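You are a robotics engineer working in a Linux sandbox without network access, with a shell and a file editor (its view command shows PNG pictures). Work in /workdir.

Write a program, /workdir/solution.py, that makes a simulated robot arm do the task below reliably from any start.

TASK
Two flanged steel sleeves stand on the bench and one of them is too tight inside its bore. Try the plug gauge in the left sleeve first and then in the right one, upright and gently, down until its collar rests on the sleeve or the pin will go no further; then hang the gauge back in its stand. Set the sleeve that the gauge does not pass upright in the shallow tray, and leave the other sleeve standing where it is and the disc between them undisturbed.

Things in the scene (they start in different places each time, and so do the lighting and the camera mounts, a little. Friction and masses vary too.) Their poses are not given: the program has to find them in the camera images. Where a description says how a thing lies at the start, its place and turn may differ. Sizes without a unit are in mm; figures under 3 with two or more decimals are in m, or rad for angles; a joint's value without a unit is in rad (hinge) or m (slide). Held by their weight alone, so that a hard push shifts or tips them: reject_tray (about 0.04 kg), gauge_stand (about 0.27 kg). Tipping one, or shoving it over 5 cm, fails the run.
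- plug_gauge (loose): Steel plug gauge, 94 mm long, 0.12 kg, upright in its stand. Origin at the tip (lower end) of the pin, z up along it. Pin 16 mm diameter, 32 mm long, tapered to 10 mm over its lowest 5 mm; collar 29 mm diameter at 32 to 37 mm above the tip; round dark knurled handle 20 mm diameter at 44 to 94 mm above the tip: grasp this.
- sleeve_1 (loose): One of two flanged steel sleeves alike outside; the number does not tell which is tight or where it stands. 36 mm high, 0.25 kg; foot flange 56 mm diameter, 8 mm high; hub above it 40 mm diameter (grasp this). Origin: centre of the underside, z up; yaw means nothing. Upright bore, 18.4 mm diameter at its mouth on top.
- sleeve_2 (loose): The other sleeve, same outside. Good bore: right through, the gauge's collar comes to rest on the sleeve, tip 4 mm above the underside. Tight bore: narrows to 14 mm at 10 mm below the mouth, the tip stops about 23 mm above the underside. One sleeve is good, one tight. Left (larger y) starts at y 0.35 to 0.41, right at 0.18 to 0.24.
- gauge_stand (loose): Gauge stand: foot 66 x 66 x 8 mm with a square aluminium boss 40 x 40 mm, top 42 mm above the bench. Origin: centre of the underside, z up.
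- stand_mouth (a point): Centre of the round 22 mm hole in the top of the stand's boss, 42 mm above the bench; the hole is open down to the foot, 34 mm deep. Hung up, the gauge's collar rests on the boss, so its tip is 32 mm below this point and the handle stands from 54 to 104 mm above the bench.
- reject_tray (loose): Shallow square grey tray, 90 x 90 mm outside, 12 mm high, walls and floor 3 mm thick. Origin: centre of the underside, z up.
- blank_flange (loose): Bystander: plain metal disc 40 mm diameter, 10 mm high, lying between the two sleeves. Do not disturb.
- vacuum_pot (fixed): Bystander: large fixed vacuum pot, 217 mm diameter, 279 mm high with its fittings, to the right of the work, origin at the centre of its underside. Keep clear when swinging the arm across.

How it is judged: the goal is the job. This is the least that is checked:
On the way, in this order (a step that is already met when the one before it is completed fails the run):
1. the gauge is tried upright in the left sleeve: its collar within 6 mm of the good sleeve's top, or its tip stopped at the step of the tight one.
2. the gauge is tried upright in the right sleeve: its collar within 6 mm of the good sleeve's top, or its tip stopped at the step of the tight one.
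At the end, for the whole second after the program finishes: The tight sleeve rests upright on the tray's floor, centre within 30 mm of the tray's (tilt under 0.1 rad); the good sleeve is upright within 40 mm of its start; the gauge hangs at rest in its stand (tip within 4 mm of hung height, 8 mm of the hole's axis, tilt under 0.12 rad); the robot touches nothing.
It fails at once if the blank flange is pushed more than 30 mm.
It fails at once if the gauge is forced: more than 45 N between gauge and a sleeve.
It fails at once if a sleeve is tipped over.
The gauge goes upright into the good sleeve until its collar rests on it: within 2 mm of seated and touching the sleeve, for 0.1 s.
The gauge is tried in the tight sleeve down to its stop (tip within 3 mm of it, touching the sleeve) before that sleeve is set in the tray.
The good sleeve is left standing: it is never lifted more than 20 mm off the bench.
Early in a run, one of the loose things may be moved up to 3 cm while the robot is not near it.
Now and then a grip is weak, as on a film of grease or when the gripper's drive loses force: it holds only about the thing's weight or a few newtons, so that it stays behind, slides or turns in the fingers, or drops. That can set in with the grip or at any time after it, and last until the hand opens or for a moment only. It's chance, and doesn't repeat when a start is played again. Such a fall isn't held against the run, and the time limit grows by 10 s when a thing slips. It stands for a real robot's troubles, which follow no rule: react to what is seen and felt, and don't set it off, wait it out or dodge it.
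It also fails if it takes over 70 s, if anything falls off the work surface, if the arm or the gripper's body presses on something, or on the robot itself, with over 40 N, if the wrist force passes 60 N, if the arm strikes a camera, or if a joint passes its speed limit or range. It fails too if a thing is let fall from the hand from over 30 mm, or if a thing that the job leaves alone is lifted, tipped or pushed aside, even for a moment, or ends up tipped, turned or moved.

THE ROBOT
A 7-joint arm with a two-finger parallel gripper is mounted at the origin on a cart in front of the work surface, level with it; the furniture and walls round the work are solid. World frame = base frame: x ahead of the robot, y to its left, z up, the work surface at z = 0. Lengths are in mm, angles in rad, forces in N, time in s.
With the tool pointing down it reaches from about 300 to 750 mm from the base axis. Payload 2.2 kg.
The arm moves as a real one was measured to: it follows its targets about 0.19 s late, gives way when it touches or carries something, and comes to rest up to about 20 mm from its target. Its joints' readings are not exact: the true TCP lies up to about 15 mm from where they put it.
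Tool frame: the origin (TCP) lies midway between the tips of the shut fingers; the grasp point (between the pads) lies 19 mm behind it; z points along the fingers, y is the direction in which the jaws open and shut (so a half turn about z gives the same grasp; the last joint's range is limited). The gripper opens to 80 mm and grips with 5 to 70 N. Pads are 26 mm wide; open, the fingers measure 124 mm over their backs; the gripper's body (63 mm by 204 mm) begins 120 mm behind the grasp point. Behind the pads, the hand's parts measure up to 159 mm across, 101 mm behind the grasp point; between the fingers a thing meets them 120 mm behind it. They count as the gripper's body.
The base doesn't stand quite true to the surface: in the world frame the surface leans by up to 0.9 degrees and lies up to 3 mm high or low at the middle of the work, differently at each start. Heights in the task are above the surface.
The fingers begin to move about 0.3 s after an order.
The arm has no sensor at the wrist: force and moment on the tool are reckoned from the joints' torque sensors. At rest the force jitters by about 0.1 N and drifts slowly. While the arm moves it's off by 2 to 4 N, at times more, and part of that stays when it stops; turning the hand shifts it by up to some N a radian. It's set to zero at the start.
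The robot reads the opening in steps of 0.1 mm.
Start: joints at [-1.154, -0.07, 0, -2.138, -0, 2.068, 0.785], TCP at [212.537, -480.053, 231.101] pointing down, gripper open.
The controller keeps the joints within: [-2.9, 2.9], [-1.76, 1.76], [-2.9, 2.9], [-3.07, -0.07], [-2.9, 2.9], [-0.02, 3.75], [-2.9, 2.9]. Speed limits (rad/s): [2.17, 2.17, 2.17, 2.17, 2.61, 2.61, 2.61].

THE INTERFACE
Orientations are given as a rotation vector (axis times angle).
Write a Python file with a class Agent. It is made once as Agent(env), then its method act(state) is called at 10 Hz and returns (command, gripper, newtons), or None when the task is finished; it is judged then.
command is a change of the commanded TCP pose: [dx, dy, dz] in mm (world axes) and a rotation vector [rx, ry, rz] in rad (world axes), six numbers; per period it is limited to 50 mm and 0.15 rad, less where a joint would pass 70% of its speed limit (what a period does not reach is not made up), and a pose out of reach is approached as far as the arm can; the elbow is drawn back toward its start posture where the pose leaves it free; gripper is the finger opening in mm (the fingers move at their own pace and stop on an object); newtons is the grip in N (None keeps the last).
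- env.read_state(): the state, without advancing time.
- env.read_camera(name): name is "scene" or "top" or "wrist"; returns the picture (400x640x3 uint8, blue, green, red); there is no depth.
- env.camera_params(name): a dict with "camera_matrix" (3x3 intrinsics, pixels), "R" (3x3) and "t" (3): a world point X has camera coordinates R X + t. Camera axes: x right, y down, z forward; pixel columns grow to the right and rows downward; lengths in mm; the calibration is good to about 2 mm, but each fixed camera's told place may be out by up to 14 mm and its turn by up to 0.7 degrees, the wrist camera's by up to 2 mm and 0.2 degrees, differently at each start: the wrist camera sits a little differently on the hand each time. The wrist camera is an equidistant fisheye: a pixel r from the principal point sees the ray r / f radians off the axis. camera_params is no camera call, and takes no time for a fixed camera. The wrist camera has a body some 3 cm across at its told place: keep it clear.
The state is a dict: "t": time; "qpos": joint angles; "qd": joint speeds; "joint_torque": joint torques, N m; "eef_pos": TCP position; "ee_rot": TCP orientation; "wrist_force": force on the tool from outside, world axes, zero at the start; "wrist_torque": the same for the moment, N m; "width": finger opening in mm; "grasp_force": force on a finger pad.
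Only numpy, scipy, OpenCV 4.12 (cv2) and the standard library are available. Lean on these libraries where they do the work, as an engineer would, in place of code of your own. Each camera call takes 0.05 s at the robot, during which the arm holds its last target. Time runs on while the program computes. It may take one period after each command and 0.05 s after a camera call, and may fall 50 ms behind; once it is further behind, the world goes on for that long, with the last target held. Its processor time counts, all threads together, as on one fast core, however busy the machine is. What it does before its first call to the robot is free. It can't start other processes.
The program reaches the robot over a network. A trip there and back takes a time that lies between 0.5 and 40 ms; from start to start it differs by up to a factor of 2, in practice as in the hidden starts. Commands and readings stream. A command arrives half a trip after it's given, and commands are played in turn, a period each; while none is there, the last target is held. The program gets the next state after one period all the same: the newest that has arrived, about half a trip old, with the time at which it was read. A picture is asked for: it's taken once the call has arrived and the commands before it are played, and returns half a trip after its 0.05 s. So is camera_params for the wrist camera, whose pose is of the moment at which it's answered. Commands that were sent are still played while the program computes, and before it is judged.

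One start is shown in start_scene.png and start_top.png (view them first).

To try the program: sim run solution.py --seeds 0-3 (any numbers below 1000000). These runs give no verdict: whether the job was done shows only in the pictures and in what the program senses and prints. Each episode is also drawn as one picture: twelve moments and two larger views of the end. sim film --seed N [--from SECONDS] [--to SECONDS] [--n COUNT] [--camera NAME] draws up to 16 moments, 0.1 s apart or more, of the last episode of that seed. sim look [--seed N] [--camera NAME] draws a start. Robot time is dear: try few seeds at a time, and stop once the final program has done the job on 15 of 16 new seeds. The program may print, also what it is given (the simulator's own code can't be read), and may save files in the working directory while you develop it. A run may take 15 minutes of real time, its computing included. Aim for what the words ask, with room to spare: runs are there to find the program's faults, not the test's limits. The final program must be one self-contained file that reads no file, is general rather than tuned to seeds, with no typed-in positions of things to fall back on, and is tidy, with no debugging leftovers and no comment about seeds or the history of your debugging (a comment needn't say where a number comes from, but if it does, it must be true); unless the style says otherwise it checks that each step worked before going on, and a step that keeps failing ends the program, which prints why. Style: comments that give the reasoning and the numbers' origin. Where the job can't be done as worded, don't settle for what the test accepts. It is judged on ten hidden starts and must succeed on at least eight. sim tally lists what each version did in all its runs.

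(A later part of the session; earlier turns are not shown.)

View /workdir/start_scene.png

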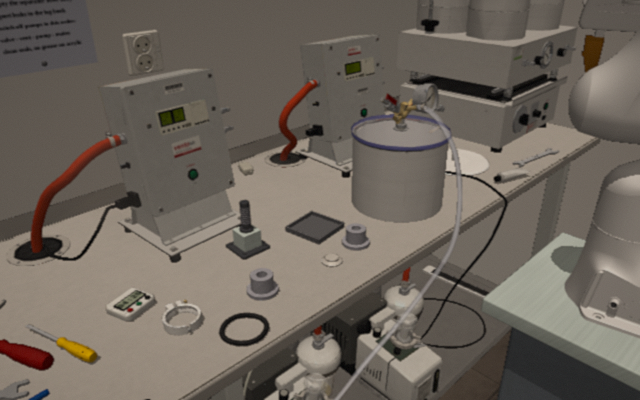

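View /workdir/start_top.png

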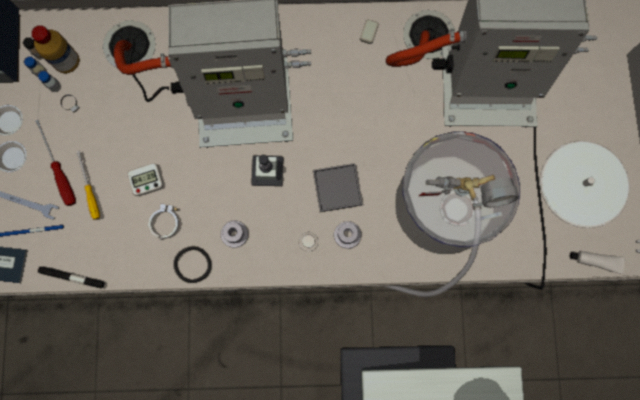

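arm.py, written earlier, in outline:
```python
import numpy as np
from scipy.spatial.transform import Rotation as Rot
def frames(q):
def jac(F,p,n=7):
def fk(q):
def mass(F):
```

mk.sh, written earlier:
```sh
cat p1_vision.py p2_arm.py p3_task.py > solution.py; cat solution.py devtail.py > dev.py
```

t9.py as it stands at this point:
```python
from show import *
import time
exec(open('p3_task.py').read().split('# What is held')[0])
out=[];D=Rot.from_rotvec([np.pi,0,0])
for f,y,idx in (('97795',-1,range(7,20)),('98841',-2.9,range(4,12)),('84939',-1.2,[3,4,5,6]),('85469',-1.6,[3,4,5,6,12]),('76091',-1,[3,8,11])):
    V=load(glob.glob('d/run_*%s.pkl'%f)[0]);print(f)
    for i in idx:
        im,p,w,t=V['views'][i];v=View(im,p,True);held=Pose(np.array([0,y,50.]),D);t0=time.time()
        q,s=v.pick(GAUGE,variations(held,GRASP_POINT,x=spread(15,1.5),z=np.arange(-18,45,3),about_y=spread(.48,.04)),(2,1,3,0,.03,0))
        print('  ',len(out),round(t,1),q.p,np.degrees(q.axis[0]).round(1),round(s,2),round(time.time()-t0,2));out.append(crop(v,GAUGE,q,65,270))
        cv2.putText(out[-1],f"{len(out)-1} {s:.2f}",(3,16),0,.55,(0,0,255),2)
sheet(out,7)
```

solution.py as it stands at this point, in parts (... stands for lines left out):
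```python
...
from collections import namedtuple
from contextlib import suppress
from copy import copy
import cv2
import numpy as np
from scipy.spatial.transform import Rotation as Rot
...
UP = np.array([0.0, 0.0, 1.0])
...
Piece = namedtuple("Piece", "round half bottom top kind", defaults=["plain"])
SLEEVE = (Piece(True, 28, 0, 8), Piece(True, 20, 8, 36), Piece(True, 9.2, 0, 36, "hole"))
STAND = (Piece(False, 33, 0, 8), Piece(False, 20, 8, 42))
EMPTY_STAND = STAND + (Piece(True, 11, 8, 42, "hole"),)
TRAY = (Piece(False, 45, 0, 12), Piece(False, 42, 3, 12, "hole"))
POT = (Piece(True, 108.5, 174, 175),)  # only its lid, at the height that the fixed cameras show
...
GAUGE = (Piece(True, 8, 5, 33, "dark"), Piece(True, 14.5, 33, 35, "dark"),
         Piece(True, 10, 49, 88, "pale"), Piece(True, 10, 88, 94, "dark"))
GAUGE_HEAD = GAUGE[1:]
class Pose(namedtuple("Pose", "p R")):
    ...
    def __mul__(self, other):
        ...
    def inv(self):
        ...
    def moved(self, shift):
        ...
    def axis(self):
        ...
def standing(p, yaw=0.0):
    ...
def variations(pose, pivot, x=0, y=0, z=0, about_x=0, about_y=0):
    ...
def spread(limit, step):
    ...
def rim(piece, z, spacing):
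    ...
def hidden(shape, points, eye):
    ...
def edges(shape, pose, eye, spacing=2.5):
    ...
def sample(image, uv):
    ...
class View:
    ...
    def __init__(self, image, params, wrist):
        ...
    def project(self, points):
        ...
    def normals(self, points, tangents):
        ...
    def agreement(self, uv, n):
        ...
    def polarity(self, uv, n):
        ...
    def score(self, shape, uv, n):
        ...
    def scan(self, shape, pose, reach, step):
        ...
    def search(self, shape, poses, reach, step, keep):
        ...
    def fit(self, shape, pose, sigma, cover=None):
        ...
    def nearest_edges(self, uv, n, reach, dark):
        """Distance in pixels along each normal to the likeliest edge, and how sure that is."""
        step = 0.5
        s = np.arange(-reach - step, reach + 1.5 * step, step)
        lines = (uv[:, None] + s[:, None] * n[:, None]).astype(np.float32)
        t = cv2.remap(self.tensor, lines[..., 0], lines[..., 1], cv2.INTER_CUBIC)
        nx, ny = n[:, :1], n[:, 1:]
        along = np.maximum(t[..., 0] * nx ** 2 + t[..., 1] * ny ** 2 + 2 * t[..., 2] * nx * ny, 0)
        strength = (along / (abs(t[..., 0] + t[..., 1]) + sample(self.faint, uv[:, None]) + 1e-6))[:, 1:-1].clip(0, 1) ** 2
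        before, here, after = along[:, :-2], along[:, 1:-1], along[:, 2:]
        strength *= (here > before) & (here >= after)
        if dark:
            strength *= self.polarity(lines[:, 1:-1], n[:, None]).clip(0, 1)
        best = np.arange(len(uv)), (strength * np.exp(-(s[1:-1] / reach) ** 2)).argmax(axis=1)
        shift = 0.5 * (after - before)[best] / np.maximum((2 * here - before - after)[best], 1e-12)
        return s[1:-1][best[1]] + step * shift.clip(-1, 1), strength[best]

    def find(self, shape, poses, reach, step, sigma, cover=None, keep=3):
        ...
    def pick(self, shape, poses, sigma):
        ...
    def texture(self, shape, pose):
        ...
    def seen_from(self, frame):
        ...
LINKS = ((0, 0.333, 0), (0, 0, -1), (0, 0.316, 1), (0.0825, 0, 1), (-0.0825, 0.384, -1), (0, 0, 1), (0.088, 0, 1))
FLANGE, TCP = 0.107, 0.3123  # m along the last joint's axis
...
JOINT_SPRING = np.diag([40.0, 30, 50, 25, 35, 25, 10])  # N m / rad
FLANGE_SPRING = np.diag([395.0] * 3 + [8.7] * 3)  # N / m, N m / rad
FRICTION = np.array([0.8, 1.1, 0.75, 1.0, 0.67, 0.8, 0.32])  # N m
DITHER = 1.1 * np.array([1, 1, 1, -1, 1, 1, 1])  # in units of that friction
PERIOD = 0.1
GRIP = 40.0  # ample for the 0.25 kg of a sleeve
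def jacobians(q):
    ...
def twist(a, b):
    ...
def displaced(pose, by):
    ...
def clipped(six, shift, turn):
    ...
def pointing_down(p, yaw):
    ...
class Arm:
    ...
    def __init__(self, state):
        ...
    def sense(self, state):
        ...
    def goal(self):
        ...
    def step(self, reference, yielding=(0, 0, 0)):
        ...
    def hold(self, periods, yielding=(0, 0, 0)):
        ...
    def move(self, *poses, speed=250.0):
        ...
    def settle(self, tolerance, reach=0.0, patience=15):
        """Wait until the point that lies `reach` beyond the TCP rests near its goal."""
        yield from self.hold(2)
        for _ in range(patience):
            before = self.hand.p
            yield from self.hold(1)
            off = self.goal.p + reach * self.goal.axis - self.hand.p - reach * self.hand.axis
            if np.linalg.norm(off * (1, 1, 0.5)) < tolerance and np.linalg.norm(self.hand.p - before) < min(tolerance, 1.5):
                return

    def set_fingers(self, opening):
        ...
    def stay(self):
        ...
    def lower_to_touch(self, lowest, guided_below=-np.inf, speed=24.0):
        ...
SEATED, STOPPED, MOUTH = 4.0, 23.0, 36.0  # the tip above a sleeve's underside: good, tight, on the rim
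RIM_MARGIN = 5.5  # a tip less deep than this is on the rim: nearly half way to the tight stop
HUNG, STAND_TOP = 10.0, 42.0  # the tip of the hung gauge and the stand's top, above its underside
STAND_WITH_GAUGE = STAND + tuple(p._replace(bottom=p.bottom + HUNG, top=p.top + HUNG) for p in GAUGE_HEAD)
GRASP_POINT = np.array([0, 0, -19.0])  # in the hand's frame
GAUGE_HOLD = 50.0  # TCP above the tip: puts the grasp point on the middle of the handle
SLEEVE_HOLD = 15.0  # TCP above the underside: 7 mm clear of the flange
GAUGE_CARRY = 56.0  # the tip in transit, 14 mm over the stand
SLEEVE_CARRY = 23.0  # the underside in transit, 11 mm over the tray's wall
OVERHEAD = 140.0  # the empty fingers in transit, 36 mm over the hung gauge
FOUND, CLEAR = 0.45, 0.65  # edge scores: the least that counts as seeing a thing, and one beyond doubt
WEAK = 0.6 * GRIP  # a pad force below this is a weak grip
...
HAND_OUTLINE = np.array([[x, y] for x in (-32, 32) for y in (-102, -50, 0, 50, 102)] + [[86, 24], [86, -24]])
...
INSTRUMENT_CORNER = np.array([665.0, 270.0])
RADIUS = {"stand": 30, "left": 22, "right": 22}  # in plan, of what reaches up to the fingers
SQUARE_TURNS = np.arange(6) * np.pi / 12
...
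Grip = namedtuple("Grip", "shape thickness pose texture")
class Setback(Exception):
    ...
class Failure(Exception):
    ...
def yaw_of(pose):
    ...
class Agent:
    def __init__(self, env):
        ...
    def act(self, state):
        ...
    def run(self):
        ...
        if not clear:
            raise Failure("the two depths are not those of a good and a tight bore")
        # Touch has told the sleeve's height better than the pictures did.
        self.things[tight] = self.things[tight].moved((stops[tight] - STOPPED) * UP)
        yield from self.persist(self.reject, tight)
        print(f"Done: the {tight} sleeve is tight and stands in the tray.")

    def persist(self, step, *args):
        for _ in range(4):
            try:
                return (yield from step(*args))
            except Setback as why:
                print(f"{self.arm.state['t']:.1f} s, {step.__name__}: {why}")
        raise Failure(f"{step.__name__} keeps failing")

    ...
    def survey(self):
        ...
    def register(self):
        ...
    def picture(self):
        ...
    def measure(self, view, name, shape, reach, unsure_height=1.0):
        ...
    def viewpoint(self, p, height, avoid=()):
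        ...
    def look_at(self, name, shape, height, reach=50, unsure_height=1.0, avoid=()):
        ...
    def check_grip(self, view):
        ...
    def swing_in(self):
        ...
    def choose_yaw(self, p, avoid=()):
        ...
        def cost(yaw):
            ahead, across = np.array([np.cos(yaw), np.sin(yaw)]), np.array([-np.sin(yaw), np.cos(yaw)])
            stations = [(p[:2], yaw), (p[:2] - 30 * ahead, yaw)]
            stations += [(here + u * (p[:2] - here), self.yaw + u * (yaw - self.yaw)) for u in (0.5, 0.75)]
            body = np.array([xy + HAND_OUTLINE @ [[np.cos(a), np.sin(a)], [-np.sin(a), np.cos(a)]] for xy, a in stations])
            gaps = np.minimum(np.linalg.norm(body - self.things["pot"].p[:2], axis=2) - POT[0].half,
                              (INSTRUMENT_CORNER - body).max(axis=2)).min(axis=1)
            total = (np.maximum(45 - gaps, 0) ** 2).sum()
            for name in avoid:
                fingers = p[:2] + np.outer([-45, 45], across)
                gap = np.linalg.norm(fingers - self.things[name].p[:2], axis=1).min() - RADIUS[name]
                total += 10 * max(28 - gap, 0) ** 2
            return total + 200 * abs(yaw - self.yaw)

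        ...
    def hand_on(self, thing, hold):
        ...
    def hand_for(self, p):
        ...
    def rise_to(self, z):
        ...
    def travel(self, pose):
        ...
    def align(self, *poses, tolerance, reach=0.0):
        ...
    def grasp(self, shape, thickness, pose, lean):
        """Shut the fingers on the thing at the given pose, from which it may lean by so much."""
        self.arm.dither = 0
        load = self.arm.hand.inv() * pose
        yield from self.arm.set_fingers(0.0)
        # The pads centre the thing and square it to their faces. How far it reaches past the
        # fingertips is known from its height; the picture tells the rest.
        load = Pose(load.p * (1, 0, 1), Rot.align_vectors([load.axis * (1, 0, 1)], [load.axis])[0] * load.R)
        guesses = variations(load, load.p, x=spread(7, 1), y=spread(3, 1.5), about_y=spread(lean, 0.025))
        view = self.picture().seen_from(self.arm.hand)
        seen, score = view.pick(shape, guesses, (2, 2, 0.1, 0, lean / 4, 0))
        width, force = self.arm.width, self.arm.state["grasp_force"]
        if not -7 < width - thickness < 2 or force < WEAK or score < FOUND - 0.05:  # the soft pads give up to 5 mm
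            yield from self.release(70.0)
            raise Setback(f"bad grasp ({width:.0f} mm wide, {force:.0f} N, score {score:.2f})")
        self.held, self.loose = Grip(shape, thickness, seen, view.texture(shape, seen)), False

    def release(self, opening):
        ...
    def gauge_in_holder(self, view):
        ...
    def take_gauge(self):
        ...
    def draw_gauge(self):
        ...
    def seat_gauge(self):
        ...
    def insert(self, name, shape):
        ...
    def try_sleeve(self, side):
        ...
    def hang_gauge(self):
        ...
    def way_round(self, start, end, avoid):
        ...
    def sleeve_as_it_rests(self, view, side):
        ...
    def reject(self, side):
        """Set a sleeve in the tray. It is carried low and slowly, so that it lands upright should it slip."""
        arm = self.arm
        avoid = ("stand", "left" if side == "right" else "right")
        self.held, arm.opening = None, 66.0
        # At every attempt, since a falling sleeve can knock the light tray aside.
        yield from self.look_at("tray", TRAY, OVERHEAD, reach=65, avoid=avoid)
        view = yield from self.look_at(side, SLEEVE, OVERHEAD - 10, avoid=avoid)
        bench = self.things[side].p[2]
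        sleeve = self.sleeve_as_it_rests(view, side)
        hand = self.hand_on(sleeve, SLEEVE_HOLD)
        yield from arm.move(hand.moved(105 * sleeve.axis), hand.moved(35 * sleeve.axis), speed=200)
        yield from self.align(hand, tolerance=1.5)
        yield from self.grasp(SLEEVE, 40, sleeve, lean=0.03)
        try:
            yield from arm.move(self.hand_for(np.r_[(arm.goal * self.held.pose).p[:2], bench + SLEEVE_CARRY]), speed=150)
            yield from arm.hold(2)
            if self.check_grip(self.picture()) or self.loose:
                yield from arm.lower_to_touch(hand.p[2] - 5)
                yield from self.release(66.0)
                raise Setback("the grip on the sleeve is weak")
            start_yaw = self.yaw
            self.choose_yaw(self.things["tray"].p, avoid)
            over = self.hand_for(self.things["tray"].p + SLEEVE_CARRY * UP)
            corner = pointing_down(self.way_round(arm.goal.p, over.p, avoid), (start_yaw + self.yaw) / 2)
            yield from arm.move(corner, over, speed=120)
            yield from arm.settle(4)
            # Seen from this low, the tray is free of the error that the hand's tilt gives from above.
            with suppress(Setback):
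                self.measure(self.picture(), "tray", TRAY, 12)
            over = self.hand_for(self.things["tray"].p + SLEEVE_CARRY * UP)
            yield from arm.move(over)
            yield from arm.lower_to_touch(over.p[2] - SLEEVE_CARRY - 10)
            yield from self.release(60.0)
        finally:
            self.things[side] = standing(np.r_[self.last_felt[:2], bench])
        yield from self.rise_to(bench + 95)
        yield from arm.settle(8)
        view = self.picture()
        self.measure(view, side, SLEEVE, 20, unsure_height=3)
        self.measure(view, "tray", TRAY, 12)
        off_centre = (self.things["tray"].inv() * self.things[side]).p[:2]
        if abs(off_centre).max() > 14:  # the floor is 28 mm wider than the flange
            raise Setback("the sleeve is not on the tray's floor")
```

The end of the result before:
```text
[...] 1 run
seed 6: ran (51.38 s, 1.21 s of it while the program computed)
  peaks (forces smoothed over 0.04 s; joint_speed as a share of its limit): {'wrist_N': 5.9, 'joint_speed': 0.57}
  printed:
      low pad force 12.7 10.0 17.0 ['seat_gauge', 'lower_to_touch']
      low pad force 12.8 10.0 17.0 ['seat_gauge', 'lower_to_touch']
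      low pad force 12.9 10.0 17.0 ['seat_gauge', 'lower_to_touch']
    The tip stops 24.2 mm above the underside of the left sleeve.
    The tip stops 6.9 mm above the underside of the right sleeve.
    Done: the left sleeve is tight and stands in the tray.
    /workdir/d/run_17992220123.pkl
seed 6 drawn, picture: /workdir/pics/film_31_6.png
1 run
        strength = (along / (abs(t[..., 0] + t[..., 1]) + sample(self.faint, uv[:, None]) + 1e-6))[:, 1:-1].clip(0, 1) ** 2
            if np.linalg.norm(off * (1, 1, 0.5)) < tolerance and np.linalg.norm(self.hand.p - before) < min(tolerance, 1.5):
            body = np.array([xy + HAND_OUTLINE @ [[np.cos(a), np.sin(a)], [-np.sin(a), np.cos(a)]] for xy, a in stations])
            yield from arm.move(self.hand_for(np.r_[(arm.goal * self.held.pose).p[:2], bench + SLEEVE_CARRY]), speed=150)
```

```bash
cd /workdir; python3 - <<'E'
def edit(f,pairs):
    s=open(f).read()
    for a,b in pairs:
        assert s.count(a)==1,a;s=s.replace(a,b)
    open(f,'w').write(s)
edit('p1_vision.py',[('''        strength = (along / (abs(t[..., 0] + t[..., 1]) + sample(self.faint, uv[:, None]) + 1e-6))[:, 1:-1].clip(0, 1) ** 2
''','''        total = abs(t[..., 0] + t[..., 1]) + sample(self.faint, uv[:, None]) + 1e-6
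        strength = (along / total)[:, 1:-1].clip(0, 1) ** 2
''')])
edit('p2_arm.py',[('''            if np.linalg.norm(off * (1, 1, 0.5)) < tolerance and np.linalg.norm(self.hand.p - before) < min(tolerance, 1.5):
''','''            still = np.linalg.norm(self.hand.p - before) < min(tolerance, 1.5)
            if still and np.linalg.norm(off * (1, 1, 0.5)) < tolerance:
''')])
edit('p3_task.py',[('''            body = np.array([xy + HAND_OUTLINE @ [[np.cos(a), np.sin(a)], [-np.sin(a), np.cos(a)]] for xy, a in stations])
''','''            body = np.array([xy + HAND_OUTLINE @ [[np.cos(a), np.sin(a)], [-np.sin(a), np.cos(a)]]
                             for xy, a in stations])
'''),('''            yield from arm.move(self.hand_for(np.r_[(arm.goal * self.held.pose).p[:2], bench + SLEEVE_CARRY]), speed=150)
''','''            lifted = np.r_[(arm.goal * self.held.pose).p[:2], bench + SLEEVE_CARRY]
            yield from arm.move(self.hand_for(lifted), speed=150)
'''),('''    def persist(self, step, *args):
''','''    def persist(self, step, *args):
        """Do a step, up to four times; each step starts from whatever state a setback has left."""
'''),('''        if not -7 < width - thickness < 2 or force < WEAK or score < FOUND - 0.05:  # the soft pads give up to 5 mm''','''        if not -7 < width - thickness < 2 or force < WEAK or score < FOUND - 0.05:  # the soft pads give 2 to 5 mm''')])
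E
sh mk.sh; sed -n '1,/^# -* the job/p' solution.py; sim run solution.py --seeds 100-107
```

```text
"""Gauge two sleeves with a plug gauge, hang the gauge up, and put the tight sleeve in the tray.

The top camera gives the rough layout. Every thing is then measured again with the wrist
camera just before it is handled, by fitting the edges of its known shape. The gauge in the
hand is measured with the same camera, so the errors of the camera mount and of the joint
readings cancel between pin and bore. Lengths are in mm, angles in rad, forces in N.
"""
from collections import namedtuple
from contextlib import suppress
from copy import copy

import cv2
import numpy as np
from scipy.spatial.transform import Rotation as Rot

cv2.setNumThreads(1)
UP = np.array([0.0, 0.0, 1.0])

# ---------------------------------------------------------------- shapes (from the task text)

# A shape is a stack of upright pieces: round or square, half width, bottom, top and kind. Of a
# "hole" only the upper rim is drawn; "dark" and "pale" tell which side of an edge is the brighter.
Piece = namedtuple("Piece", "round half bottom top kind", defaults=["plain"])
SLEEVE = (Piece(True, 28, 0, 8), Piece(True, 20, 8, 36), Piece(True, 9.2, 0, 36, "hole"))
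STAND = (Piece(False, 33, 0, 8), Piece(False, 20, 8, 42))
EMPTY_STAND = STAND + (Piece(True, 11, 8, 42, "hole"),)
TRAY = (Piece(False, 45, 0, 12), Piece(False, 42, 3, 12, "hole"))
POT = (Piece(True, 108.5, 174, 175),)  # only its lid, at the height that the fixed cameras show
# The handle is drawn as its pale knurled band and dark cap, and the collar thinner than it is,
# because those are the edges that the pictures show.
GAUGE = (Piece(True, 8, 5, 33, "dark"), Piece(True, 14.5, 33, 35, "dark"),
         Piece(True, 10, 49, 88, "pale"), Piece(True, 10, 88, 94, "dark"))
GAUGE_HEAD = GAUGE[1:]


class Pose(namedtuple("Pose", "p R")):
    """A rigid pose: position and scipy rotation."""

    def __mul__(self, other):
        return Pose(self.p + self.R.apply(other.p), self.R * other.R)

    def inv(self):
        return Pose(-self.R.inv().apply(self.p), self.R.inv())

    def moved(self, shift):
        return Pose(self.p + shift, self.R)

    @property
    def axis(self):
        return self.R.apply(UP)


def standing(p, yaw=0.0):
    return Pose(np.array(p, float), Rot.from_rotvec(yaw * UP))


def variations(pose, pivot, x=0, y=0, z=0, about_x=0, about_y=0):
    """The pose with every combination of the given turns about a pivot and shifts, as one Pose of arrays."""
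    grid = np.stack(np.meshgrid(x, y, z, about_x, about_y, 0), -1).reshape(-1, 6).astype(float)
    turns = Rot.from_rotvec(grid[:, 3:])
    return Pose(pivot + turns.apply(pose.p + grid[:, :3] - pivot), turns * pose.R)


def spread(limit, step):
    return np.arange(-int(limit / step + 1e-6), int(limit / step + 1e-6) + 1) * step


def rim(piece, z, spacing):
    """Points and tangents round a piece at height z."""
    if piece.round:
        a = np.linspace(0, 2 * np.pi, max(12, int(2 * np.pi * piece.half / spacing)), endpoint=False)
        xy, tangent = piece.half * np.c_[np.cos(a), np.sin(a)], np.c_[-np.sin(a), np.cos(a)]
    else:
        s = np.linspace(-0.9, 0.9, int(2 * piece.half / spacing))[:, None]
        normals = np.array([[1, 0], [0, 1], [-1, 0], [0, -1]], float)
        along = np.roll(normals, -1, axis=0)
        xy = piece.half * np.vstack([n + s * t for n, t in zip(normals, along)])
        tangent = np.repeat(along, len(s), axis=0)
    return np.c_[xy, np.full(len(xy), z)], np.c_[tangent, np.zeros(len(xy))]


def hidden(shape, points, eye):
    """Which points the shape hides from the eye; all in the shape's frame."""
    ray = eye - points
    ray /= np.linalg.norm(ray, axis=1, keepdims=True)
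    steps = np.r_[1.0, 2.0, np.arange(3.5, 110, 2.5)]
    x, y, z = (points[:, None] + steps[:, None] * ray[:, None]).transpose(2, 0, 1)
    radius, box = np.hypot(x, y), np.maximum(abs(x), abs(y))
    inside = np.zeros(x.shape, bool)
    for piece in shape:
        if piece.kind != "hole":
            inside |= ((radius if piece.round else box) < piece.half - 0.02) & (z > piece.bottom) & (z < piece.top)
    return inside.any(axis=1)


def edges(shape, pose, eye, spacing=2.5):
    """Points and tangents, in the shape's frame, of the edges that the eye can see.

    The tangents run anticlockwise round what is dark.
    """
    eye = pose.R.inv().apply(eye - pose.p)
    parts = []
    for piece in shape:
        if piece.kind != "pale":
            parts.append(rim(piece, piece.top, spacing))
        if piece.kind == "hole":
            continue
        points, tangents = rim(piece, piece.bottom, spacing)
        parts.append((points, -tangents if piece.kind == "pale" else tangents))
        distance = np.hypot(eye[0], eye[1])
        if piece.round and distance > 2 * piece.half:
            # The two outlines of a cylinder, with fewer points where it is foreshortened.
            length = (piece.top - piece.bottom) * distance / np.linalg.norm(eye)
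            z = np.linspace(piece.bottom, piece.top, int(length / spacing) + 2)[1:-1]
            for side in (-1, 1):
                a = np.arctan2(eye[1], eye[0]) + side * np.arccos(piece.half / distance)
                xy = np.tile(piece.half * np.array([np.cos(a), np.sin(a)]), (len(z), 1))
                parts.append((np.c_[xy, z], np.tile(side * UP, (len(z), 1))))
    points, tangents = (np.vstack(x) for x in zip(*parts))
    seen = ~hidden(shape, points, eye)
    return points[seen], tangents[seen]


# ---------------------------------------------------------------- vision

def sample(image, uv):
    uv = uv.astype(np.float32)
    return cv2.remap(image, uv[..., 0], uv[..., 1], cv2.INTER_LINEAR)


class View:
    """One picture with its camera, and the means to find known shapes in it."""

    def __init__(self, image, params, wrist):
        self.image, self.wrist = image, wrist
        self.K, self.R, self.t = (np.array(params[k], float) for k in ("camera_matrix", "R", "t"))
        self.eye = -self.R.T @ self.t
        # Steel and bench can be equally bright and differ only in hue, so hue is stretched.
        colour = cv2.transform(cv2.GaussianBlur(image.astype(np.float32), (0, 0), 0.6),
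                               np.array([[0.33, 0.34, 0.33], [1.2, 0, -1.2], [-0.6, 1.2, -0.6]]))
        gx, gy = (cv2.Sobel(colour, cv2.CV_32F, dx, 1 - dx, scale=1 / 8) for dx in (1, 0))
        xx, yy, xy = (cv2.transform(a * b, np.ones((1, 3))) for a, b in ((gx, gx), (gy, gy), (gx, gy)))
        # Measured against the local brightness, an edge is as strong in the hand's shadow as outside it.
        # This much change per pixel counts as half an edge; the top camera is the noisier.
        self.faint = ((0.012 if wrist else 0.02) * (cv2.blur(colour[..., 0], (5, 5)) + 20)) ** 2
        self.free = np.ones(image.shape[:2], np.float32)
        if wrist:  # the orange fingers hide what is behind them
            fingers = cv2.inRange(cv2.cvtColor(image, cv2.COLOR_BGR2HSV), (8, 120, 25), (32, 255, 255))
            self.free -= cv2.dilate(fingers, np.ones((5, 5), np.uint8)) / np.float32(255)
        self.tensor = cv2.merge([xx * self.free, yy * self.free, xy * self.free])
        # Edge direction as a doubled angle, so that light-to-dark equals dark-to-light, with
        # a strength that saturates, so that a hard shadow counts no more than a faint rim.
        norm = self.free / (xx + yy + self.faint)
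        self.direction = cv2.merge([(xx - yy) * norm, 2 * xy * norm])
        # The direction in which it gets brighter, at a scale too coarse for the knurl's stripes.
        coarse = cv2.GaussianBlur(colour[..., 0], (0, 0), 1.2)
        gx, gy = (cv2.Sobel(coarse, cv2.CV_32F, dx, 1 - dx, scale=1 / 8) for dx in (1, 0))
        norm = self.free / np.sqrt(gx * gx + gy * gy + (0.03 * (coarse + 20)) ** 2)
        self.brighter = cv2.merge([gx * norm, gy * norm])

    def project(self, points):
        c = points @ self.R.T + self.t
        if self.wrist:
            r = np.hypot(c[..., 0], c[..., 1]) + 1e-9
            scale = np.arctan2(r, c[..., 2]) / r
        else:
            scale = 1 / c[..., 2]
        return c[..., :2] * scale[..., None] * np.diag(self.K)[:2] + self.K[:2, 2]

    def normals(self, points, tangents):
        """Pixels of edge points, and the edges' unit normals in the picture."""
        uv = self.project(points)
        d = self.project(points + 0.1 * tangents) - uv
        return uv, d[..., ::-1] * (-1, 1) / (np.linalg.norm(d, axis=-1, keepdims=True) + 1e-9)

    def agreement(self, uv, n):
        """+1 where the picture has an edge with normal n, -1 for one across it, 0 for none."""
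        d = sample(self.direction, uv)
        return d[..., 0] * (n[..., 0] ** 2 - n[..., 1] ** 2) + d[..., 1] * 2 * n[..., 0] * n[..., 1]

    def polarity(self, uv, n):
        """+1 where the picture gets brighter along n, -1 where it gets darker."""
        return (sample(self.brighter, uv) * n).sum(axis=-1)

    def score(self, shape, uv, n):
        """Mean agreement of each row's points that are in sight; at least half of them should be."""
        agreement = self.agreement(uv, n)
        if shape[0].kind == "dark":
            polarity = self.polarity(uv, n)
            agreement = 0.5 * (polarity + agreement * (polarity > 0))
        return agreement.sum(axis=1) / np.maximum(sample(self.free, uv).sum(axis=1), 0.5 * uv.shape[1])

    def scan(self, shape, pose, reach, step):
        """Edge agreement of the shape for a grid of sideways shifts: (scores, shifts)."""
        points, tangents = edges(shape, pose, self.eye, spacing=5.0)
        points = pose.p + pose.R.apply(points)
        _, n = self.normals(points, pose.R.apply(tangents))
        x, y = (spread(r, step) for r in np.broadcast_to(reach, 2))
        shifts = np.stack(np.meshgrid(x, y, [0.0], indexing="ij"), -1).reshape(-1, 3)
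        # Over the size of one thing the projection is nearly linear in the point, so it is
        # worked out exactly only for the middle of the shape, with its local derivative.
        middle = points.mean(axis=0)
        centre = self.project(middle + shifts)
        slope = np.stack([self.project(middle + shifts + d) - self.project(middle + shifts - d)
                          for d in 10 * np.eye(3)], 1) / 20
        uv = centre.astype(np.float32)[:, None] + (points - middle).astype(np.float32) @ slope.astype(np.float32)
        return self.agreement(uv, n.astype(np.float32)).mean(axis=1), shifts

    def search(self, shape, poses, reach, step, keep):
        """The best few distinct placements among shifts of the given poses."""
        found = []
        for pose in poses:
            scores, shifts = self.scan(shape, pose, reach, step)
            for _ in range(keep):
                i = scores.argmax()
                found.append((scores[i], pose.moved(shifts[i])))
                scores[np.linalg.norm(shifts - shifts[i], axis=1) < 2.5 * step] = -1
        return [pose for _, pose in sorted(found, key=lambda f: -f[0])[:keep]]

    def fit(self, shape, pose, sigma, cover=None):
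        """Refine a pose on the picture's edges; returns (pose, score).

        sigma says how far the pose may be out in x, y, z and in turns about the world axes.
        cover is a (shape, pose) that stands in front. The score is the mean edge agreement.
        """
        sigma, start, x = np.array(sigma, float), pose, np.zeros(6)
        for reach in (4.0, 3.0, 2.0, 1.5, 1.5):
            if reach in (4.0, 2.0):
                local, local_tangents = edges(shape, pose, self.eye)
                if cover:
                    to_cover = cover[1].inv()
                    relative = to_cover * pose
                    clear = ~hidden(cover[0], relative.p + relative.R.apply(local),
                                    to_cover.p + to_cover.R.apply(self.eye))
                    local, local_tangents = local[clear], local_tangents[clear]
                if len(local) < 10:
                    return start, 0.0
            arms = pose.R.apply(local)
            uv, n = self.normals(pose.p + arms, pose.R.apply(local_tangents))
            offset, weight = self.nearest_edges(uv, n, reach, shape[0].kind == "dark")
            motion = [np.tile(e, (len(arms), 1)) for e in np.eye(3)] + [np.cross(e, arms) for e in np.eye(3)]
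            J = np.stack([((self.project(pose.p + arms + 1e-3 * m) - uv) * n).sum(1) * 1e3 for m in motion], 1) * sigma
            dx = np.zeros(6)
            for _ in range(4):  # reweighted least squares (Cauchy), with the start as a prior
                w = weight / (1 + ((offset - J @ dx) / (0.3 * reach)) ** 2)
                dx = np.linalg.solve(J.T @ (w[:, None] * J) + np.eye(6), J.T @ (w * offset) - x)
            x += dx
            pose = Pose(start.p + (x * sigma)[:3], Rot.from_rotvec((x * sigma)[3:]) * start.R)
        uv, n = self.normals(pose.p + pose.R.apply(local), pose.R.apply(local_tangents))
        return pose, float(self.score(shape, uv[None], n[None])[0])

    def nearest_edges(self, uv, n, reach, dark):
        """Distance in pixels along each normal to the likeliest edge, and how sure that is."""
        step = 0.5
        s = np.arange(-reach - step, reach + 1.5 * step, step)
        lines = (uv[:, None] + s[:, None] * n[:, None]).astype(np.float32)
        t = cv2.remap(self.tensor, lines[..., 0], lines[..., 1], cv2.INTER_CUBIC)
        nx, ny = n[:, :1], n[:, 1:]
        along = np.maximum(t[..., 0] * nx ** 2 + t[..., 1] * ny ** 2 + 2 * t[..., 2] * nx * ny, 0)
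        total = abs(t[..., 0] + t[..., 1]) + sample(self.faint, uv[:, None]) + 1e-6
        strength = (along / total)[:, 1:-1].clip(0, 1) ** 2
        before, here, after = along[:, :-2], along[:, 1:-1], along[:, 2:]
        strength *= (here > before) & (here >= after)
        if dark:
            strength *= self.polarity(lines[:, 1:-1], n[:, None]).clip(0, 1)
        best = np.arange(len(uv)), (strength * np.exp(-(s[1:-1] / reach) ** 2)).argmax(axis=1)
        shift = 0.5 * (after - before)[best] / np.maximum((2 * here - before - after)[best], 1e-12)
        return s[1:-1][best[1]] + step * shift.clip(-1, 1), strength[best]

    def find(self, shape, poses, reach, step, sigma, cover=None, keep=3):
        """Search round the given poses and refine; returns a few (pose, score), the best first."""
        return sorted((self.fit(shape, pose, sigma, cover) for pose in self.search(shape, poses, reach, step, keep)),
                      key=lambda f: -f[1])

    def pick(self, shape, poses, sigma):
        """Refine the likeliest of many similar poses (one Pose of arrays); returns (pose, score)."""
        scores = np.zeros(len(poses.p))
        turns = poses.R.as_matrix().transpose(0, 2, 1)
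        # Which edges show depends on the turn, so poses that are turned alike are scored together.
        _, group = np.unique(np.round(turns[:, 2, :2] / 0.12), axis=0, return_inverse=True)
        for members in (np.flatnonzero(group == g) for g in range(group.max() + 1)):
            middle = members[len(members) // 2]
            points, tangents = edges(shape, Pose(poses.p[middle], poses.R[middle]), self.eye, spacing=4.5)
            scores[members] = self.score(shape, *self.normals(poses.p[members, None] + points @ turns[members],
                                                              tangents @ turns[members]))
        return max((self.fit(shape, Pose(poses.p[i], poses.R[i]), sigma) for i in np.argsort(-scores)[:6]),
                   key=lambda f: f[1])

    def texture(self, shape, pose):
        """The picture's fine detail over the shape's outline, as a vector of length 1."""
        points, _ = edges(shape, pose, self.eye)
        mask = np.zeros(self.free.shape, np.uint8)
        cv2.fillConvexPoly(mask, cv2.convexHull(self.project(pose.p + pose.R.apply(points)).astype(np.int32)), 1)
        detail = self.brighter[mask > 0].ravel()
        return detail / (np.linalg.norm(detail) + 1e-9)

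    def seen_from(self, frame):
        """The same picture, with poses now counted in the given frame."""
        view = copy(self)
        view.R, view.t = self.R @ frame.R.as_matrix(), self.R @ frame.p + self.t
        view.eye = -view.R.T @ view.t
        return view


# ---------------------------------------------------------------- arm

# Modified Denavit-Hartenberg table (a, d in m, twist) of a Franka arm, which these readings match.
LINKS = ((0, 0.333, 0), (0, 0, -1), (0, 0.316, 1), (0.0825, 0, 1), (-0.0825, 0.384, -1), (0, 0, 1), (0.088, 0, 1))
FLANGE, TCP = 0.107, 0.3123  # m along the last joint's axis
# The arm's springs and dry friction, fitted to a recorded motion.
JOINT_SPRING = np.diag([40.0, 30, 50, 25, 35, 25, 10])  # N m / rad
FLANGE_SPRING = np.diag([395.0] * 3 + [8.7] * 3)  # N / m, N m / rad
FRICTION = np.array([0.8, 1.1, 0.75, 1.0, 0.67, 0.8, 0.32])  # N m
DITHER = 1.1 * np.array([1, 1, 1, -1, 1, 1, 1])  # in units of that friction
PERIOD = 0.1
GRIP = 40.0  # ample for the 0.25 kg of a sleeve


def jacobians(q):
    """Jacobians (m, rad) at the flange and at the TCP."""
    T, origins, axes = np.eye(4), [], []
    for (a, d, twist), angle in zip(LINKS, q):
        ca, sa, c, s = 1 - abs(twist), twist, np.cos(angle), np.sin(angle)
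        T = T @ [[c, -s, 0, a], [s * ca, c * ca, -sa, -d * sa], [s * sa, c * sa, ca, d * ca], [0, 0, 0, 1]]
        origins.append(T[:3, 3])
        axes.append(T[:3, 2])
    origins, axes = np.array(origins), np.array(axes)
    return [np.vstack([np.cross(axes, origins[-1] + out * axes[-1] - origins).T, axes.T]) for out in (FLANGE, TCP)]


def twist(a, b):
    """The shift and turn that take pose a to pose b."""
    return np.r_[b.p - a.p, (b.R * a.R.inv()).as_rotvec()]


def displaced(pose, by):
    return Pose(pose.p + by[:3], Rot.from_rotvec(by[3:]) * pose.R)


def clipped(six, shift, turn):
    limits = np.repeat([shift, turn], 3)
    return np.clip(six, -limits, limits)


def pointing_down(p, yaw):
    """Hand pose with the fingers down and the wrist camera on the side that yaw points to."""
    return Pose(np.array(p, float), Rot.from_rotvec(yaw * UP) * Rot.from_rotvec([np.pi, 0, 0]))


class Arm:
    """Makes the soft, sticky arm follow a reference. Motions are generators of one command a period."""

    def __init__(self, state):
        self.sense(state)
        self.commanded = self.hand
        self.trail = [self.hand] * 5  # the latest references, newest last
        self.bias = np.zeros(6)
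        self.dither = 0  # 0 is off; otherwise its sign alternates
        self.opening = 80.0

    def sense(self, state):
        self.state = state
        self.hand = Pose(np.array(state["eef_pos"], float), Rot.from_rotvec(state["ee_rot"]))
        self.force = np.array(state["wrist_force"], float)
        self.width = state["width"]
        at_flange, J = jacobians(state["qpos"])
        self.stiffness = JOINT_SPRING + at_flange.T @ FLANGE_SPRING @ at_flange
        self.J = J * np.repeat([1000.0, 1.0], 3)[:, None]
        self.velocity = self.J @ state["qd"]

    @property
    def goal(self):
        return self.trail[-1]

    def step(self, reference, yielding=(0, 0, 0)):
        """One period. Along the world axes marked as yielding, errors are not fought.

        Left alone the arm sticks some 6 mm short. So each joint that has to move is given the
        extra spring deflection that overcomes its friction, and an integrator takes the rest.
        For fine work a dither of that size keeps the joints loose; it's too quick for the arm
        to follow. The gains were tuned on the fitted model of the arm.
        """
        self.trail = self.trail[1:] + [reference]
        due = self.trail[1]  # the readings run three periods behind the reference
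        pace = twist(self.trail[0], self.trail[2]) / 2
        error = twist(self.hand, due) - 0.1 * pace + 0.5 * (pace - self.velocity * PERIOD)
        error[:3] *= 1 - np.array(yielding)
        gain = 0.14 / (1 + 0.036 * pace[:3] @ pace[:3])  # no winding up during fast moves
        self.bias = clipped(self.bias + gain * clipped(error, 7, 0.02), 25, 0.08)
        to_joints = np.linalg.pinv(self.J)
        push = (0.34 * np.tanh(to_joints @ error / 0.004)
                + 1.3 * np.tanh(to_joints @ twist(self.trail[-2], reference) / 0.001)).clip(-1, 1)
        self.dither = -self.dither
        unstick = self.J @ np.linalg.solve(self.stiffness, FRICTION * (push + self.dither * DITHER))
        command = twist(self.commanded, displaced(reference, 0.6 * error + self.bias + unstick))
        for part, limit in ((command[:3], 49.0), (command[3:], 0.145)):
            part *= min(1.0, limit / (np.linalg.norm(part) + 1e-9))
        self.commanded = displaced(self.commanded, command)
        yield command, self.opening, GRIP

    def hold(self, periods, yielding=(0, 0, 0)):
        for _ in range(periods):
            yield from self.step(self.goal, yielding)

    def move(self, *poses, speed=250.0):
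        """Pass through the poses in one motion that starts and stops smoothly."""
        poses = (self.goal,) + poses
        legs = [twist(a, b) for a, b in zip(poses, poses[1:])]
        lengths = [max(np.linalg.norm(leg[:3]), 300 * np.linalg.norm(leg[3:]), 1e-6) for leg in legs]
        ends = np.cumsum(lengths)
        periods = int(np.ceil((ends[-1] / speed + min(0.45, 0.06 * np.sqrt(ends[-1]))) / PERIOD))
        for u in np.arange(1, periods + 1) / periods:
            s = ends[-1] * u * u * (3 - 2 * u)
            i = min(np.searchsorted(ends, s), len(legs) - 1)
            yield from self.step(displaced(poses[i], legs[i] * (1 - (ends[i] - s) / lengths[i])))

    def settle(self, tolerance, reach=0.0, patience=15):
        """Wait until the point that lies `reach` beyond the TCP rests near its goal."""
        yield from self.hold(2)
        for _ in range(patience):
            before = self.hand.p
            yield from self.hold(1)
            off = self.goal.p + reach * self.goal.axis - self.hand.p - reach * self.hand.axis
            still = np.linalg.norm(self.hand.p - before) < min(tolerance, 1.5)
            if still and np.linalg.norm(off * (1, 1, 0.5)) < tolerance:
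                return

    def set_fingers(self, opening):
        """Open or shut, and wait until the fingers have come to rest."""
        self.opening = opening
        yield from self.hold(4)
        for _ in range(12):
            before = self.width
            yield from self.hold(1)
            if abs(self.width - before) < 0.5:
                return

    def stay(self):
        """Drop the rest of a motion, and any pressing, and stand where the hand is."""
        self.dither = 0
        self.trail = [Pose(self.hand.p, self.goal.R)] * len(self.trail)

    def lower_to_touch(self, lowest, guided_below=-np.inf, speed=24.0):
        """Lower the hand until it is carried from below, and rest there; returns whether it was.

        Under the height guided_below, the bore that is entered is left to guide the hand.
        """
        forces, heights = [self.force[2]] * 2, [self.hand.p[2]] * 2
        while self.hand.p[2] > lowest and self.goal.p[2] > lowest - 25:
            guided = int(self.hand.p[2] < guided_below)
            self.dither *= 1 - guided
            yield from self.step(self.goal.moved(-speed * PERIOD * UP), (guided, guided, 1))
            # The force reading wanders by a newton or two as the arm moves, so contact is a clear
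            # rise above its recent level, with the hand all but stopped. Two periods are taken
            # together because of the dither.
            forces.append(self.force[2])
            heights.append(self.hand.p[2])
            rise = np.mean(forces[-2:]) - np.mean(forces[-12:-4] or forces[:2])
            if rise > 3.5 and heights[-3] - heights[-1] < speed * PERIOD:
                self.dither = 0
                self.trail = [Pose(np.r_[self.goal.p[:2], self.hand.p[2] - 9], self.goal.R)] * len(self.trail)
                yield from self.hold(3, (1, 1, 1))
                self.stay()
                return True
        self.stay()
        return False


# ---------------------------------------------------------------- the job
seed 100: ran (43.27 s, 0.72 s of it while the program computed)
  peaks (forces smoothed over 0.04 s; joint_speed as a share of its limit): {'wrist_N': 5.73, 'joint_speed': 0.66}
  printed:
    The tip stops 22.1 mm above the underside of the left sleeve.
    The tip stops 4.4 mm above the underside of the right sleeve.
    Done: the left sleeve is tight and stands in the tray.
seed 101: ran (49.13 s, 1.27 s of it while the program computed)
  peaks (forces smoothed over 0.04 s; joint_speed as a share of its limit): {'wrist_N': 6.02, 'joint_speed': 0.55}
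  printed:
    The tip stops 3.6 mm above the underside of the left sleeve.
    The tip stops 21.8 mm above the underside of the right sleeve.
    Done: the right sleeve is tight and stands in the tray.
seed 102: ran (46.73 s, 0.85 s of it while the program computed)
  peaks (forces smoothed over 0.04 s; joint_speed as a share of its limit): {'wrist_N': 6.89, 'joint_speed': 0.58}
  printed:
    The tip stops 19.5 mm above the underside of the left sleeve.
    The tip stops 1.3 mm above the underside of the right sleeve.
    Done: the left sleeve is tight and stands in the tray.
seed 103: ran (55.73 s, 1.04 s of it while the program computed)
  peaks (forces smoothed over 0.04 s; joint_speed as a share of its limit): {'wrist_N': 6.06, 'joint_speed': 0.57}
  printed:
    The tip stops 2.8 mm above the underside of the left sleeve.
    The tip stops 19.9 mm above the underside of the right sleeve.
    39.2 s, reject: the load has left the fingers
    Done: the right sleeve is tight and stands in the tray.
seed 104: ran (44.73 s, 1.32 s of it while the program computed)
  peaks (forces smoothed over 0.04 s; joint_speed as a share of its limit): {'wrist_N': 5.31, 'joint_speed': 0.51}
  printed:
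    The tip stops 22.0 mm above the underside of the left sleeve.
    The tip stops 2.9 mm above the underside of the right sleeve.
    Done: the left sleeve is tight and stands in the tray.
seed 105: ran (55.98 s, 1.21 s of it while the program computed)
  peaks (forces smoothed over 0.04 s; joint_speed as a share of its limit): {'wrist_N': 5.27, 'joint_speed': 0.57}
  printed:
    The tip stops 22.4 mm above the underside of the left sleeve.
    16.2 s: the load has moved 4 mm in the fingers
    20.3 s, try_sleeve: the grip on the gauge is weak
    The tip stops 5.0 mm above the underside of the right sleeve.
    Done: the left sleeve is tight and stands in the tray.
seed 106: ran (48.13 s, 0.85 s of it while the program computed)
  peaks (forces smoothed over 0.04 s; joint_speed as a share of its limit): {'wrist_N': 5.55, 'joint_speed': 0.54}
  printed:
    The tip stops 2.7 mm above the underside of the left sleeve.
    The tip stops 19.2 mm above the underside of the right sleeve.
    Done: the right sleeve is tight and stands in the tray.
seed 107: ran (45.38 s, 1.43 s of it while the program computed)
  peaks (forces smoothed over 0.04 s; joint_speed as a share of its limit): {'wrist_N': 5.75, 'joint_speed': 0.64}
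  printed:
    The tip stops 21.8 mm above the underside of the left sleeve.
    The tip stops 4.6 mm above the underside of the right sleeve.
    Done: the left sleeve is tight and stands in the tray.
seed 100 drawn, picture: /workdir/pics/film_39_100.png
seed 101 drawn, picture: /workdir/pics/film_39_101.png
seed 102 drawn, picture: /workdir/pics/film_39_102.png
seed 103 drawn, picture: /workdir/pics/film_39_103.png
seed 104 drawn, picture: /workdir/pics/film_39_104.png
seed 105 drawn, picture: /workdir/pics/film_39_105.png
seed 106 drawn, picture: /workdir/pics/film_39_106.png
seed 107 drawn, picture: /workdir/pics/film_39_107.png
8 run
```

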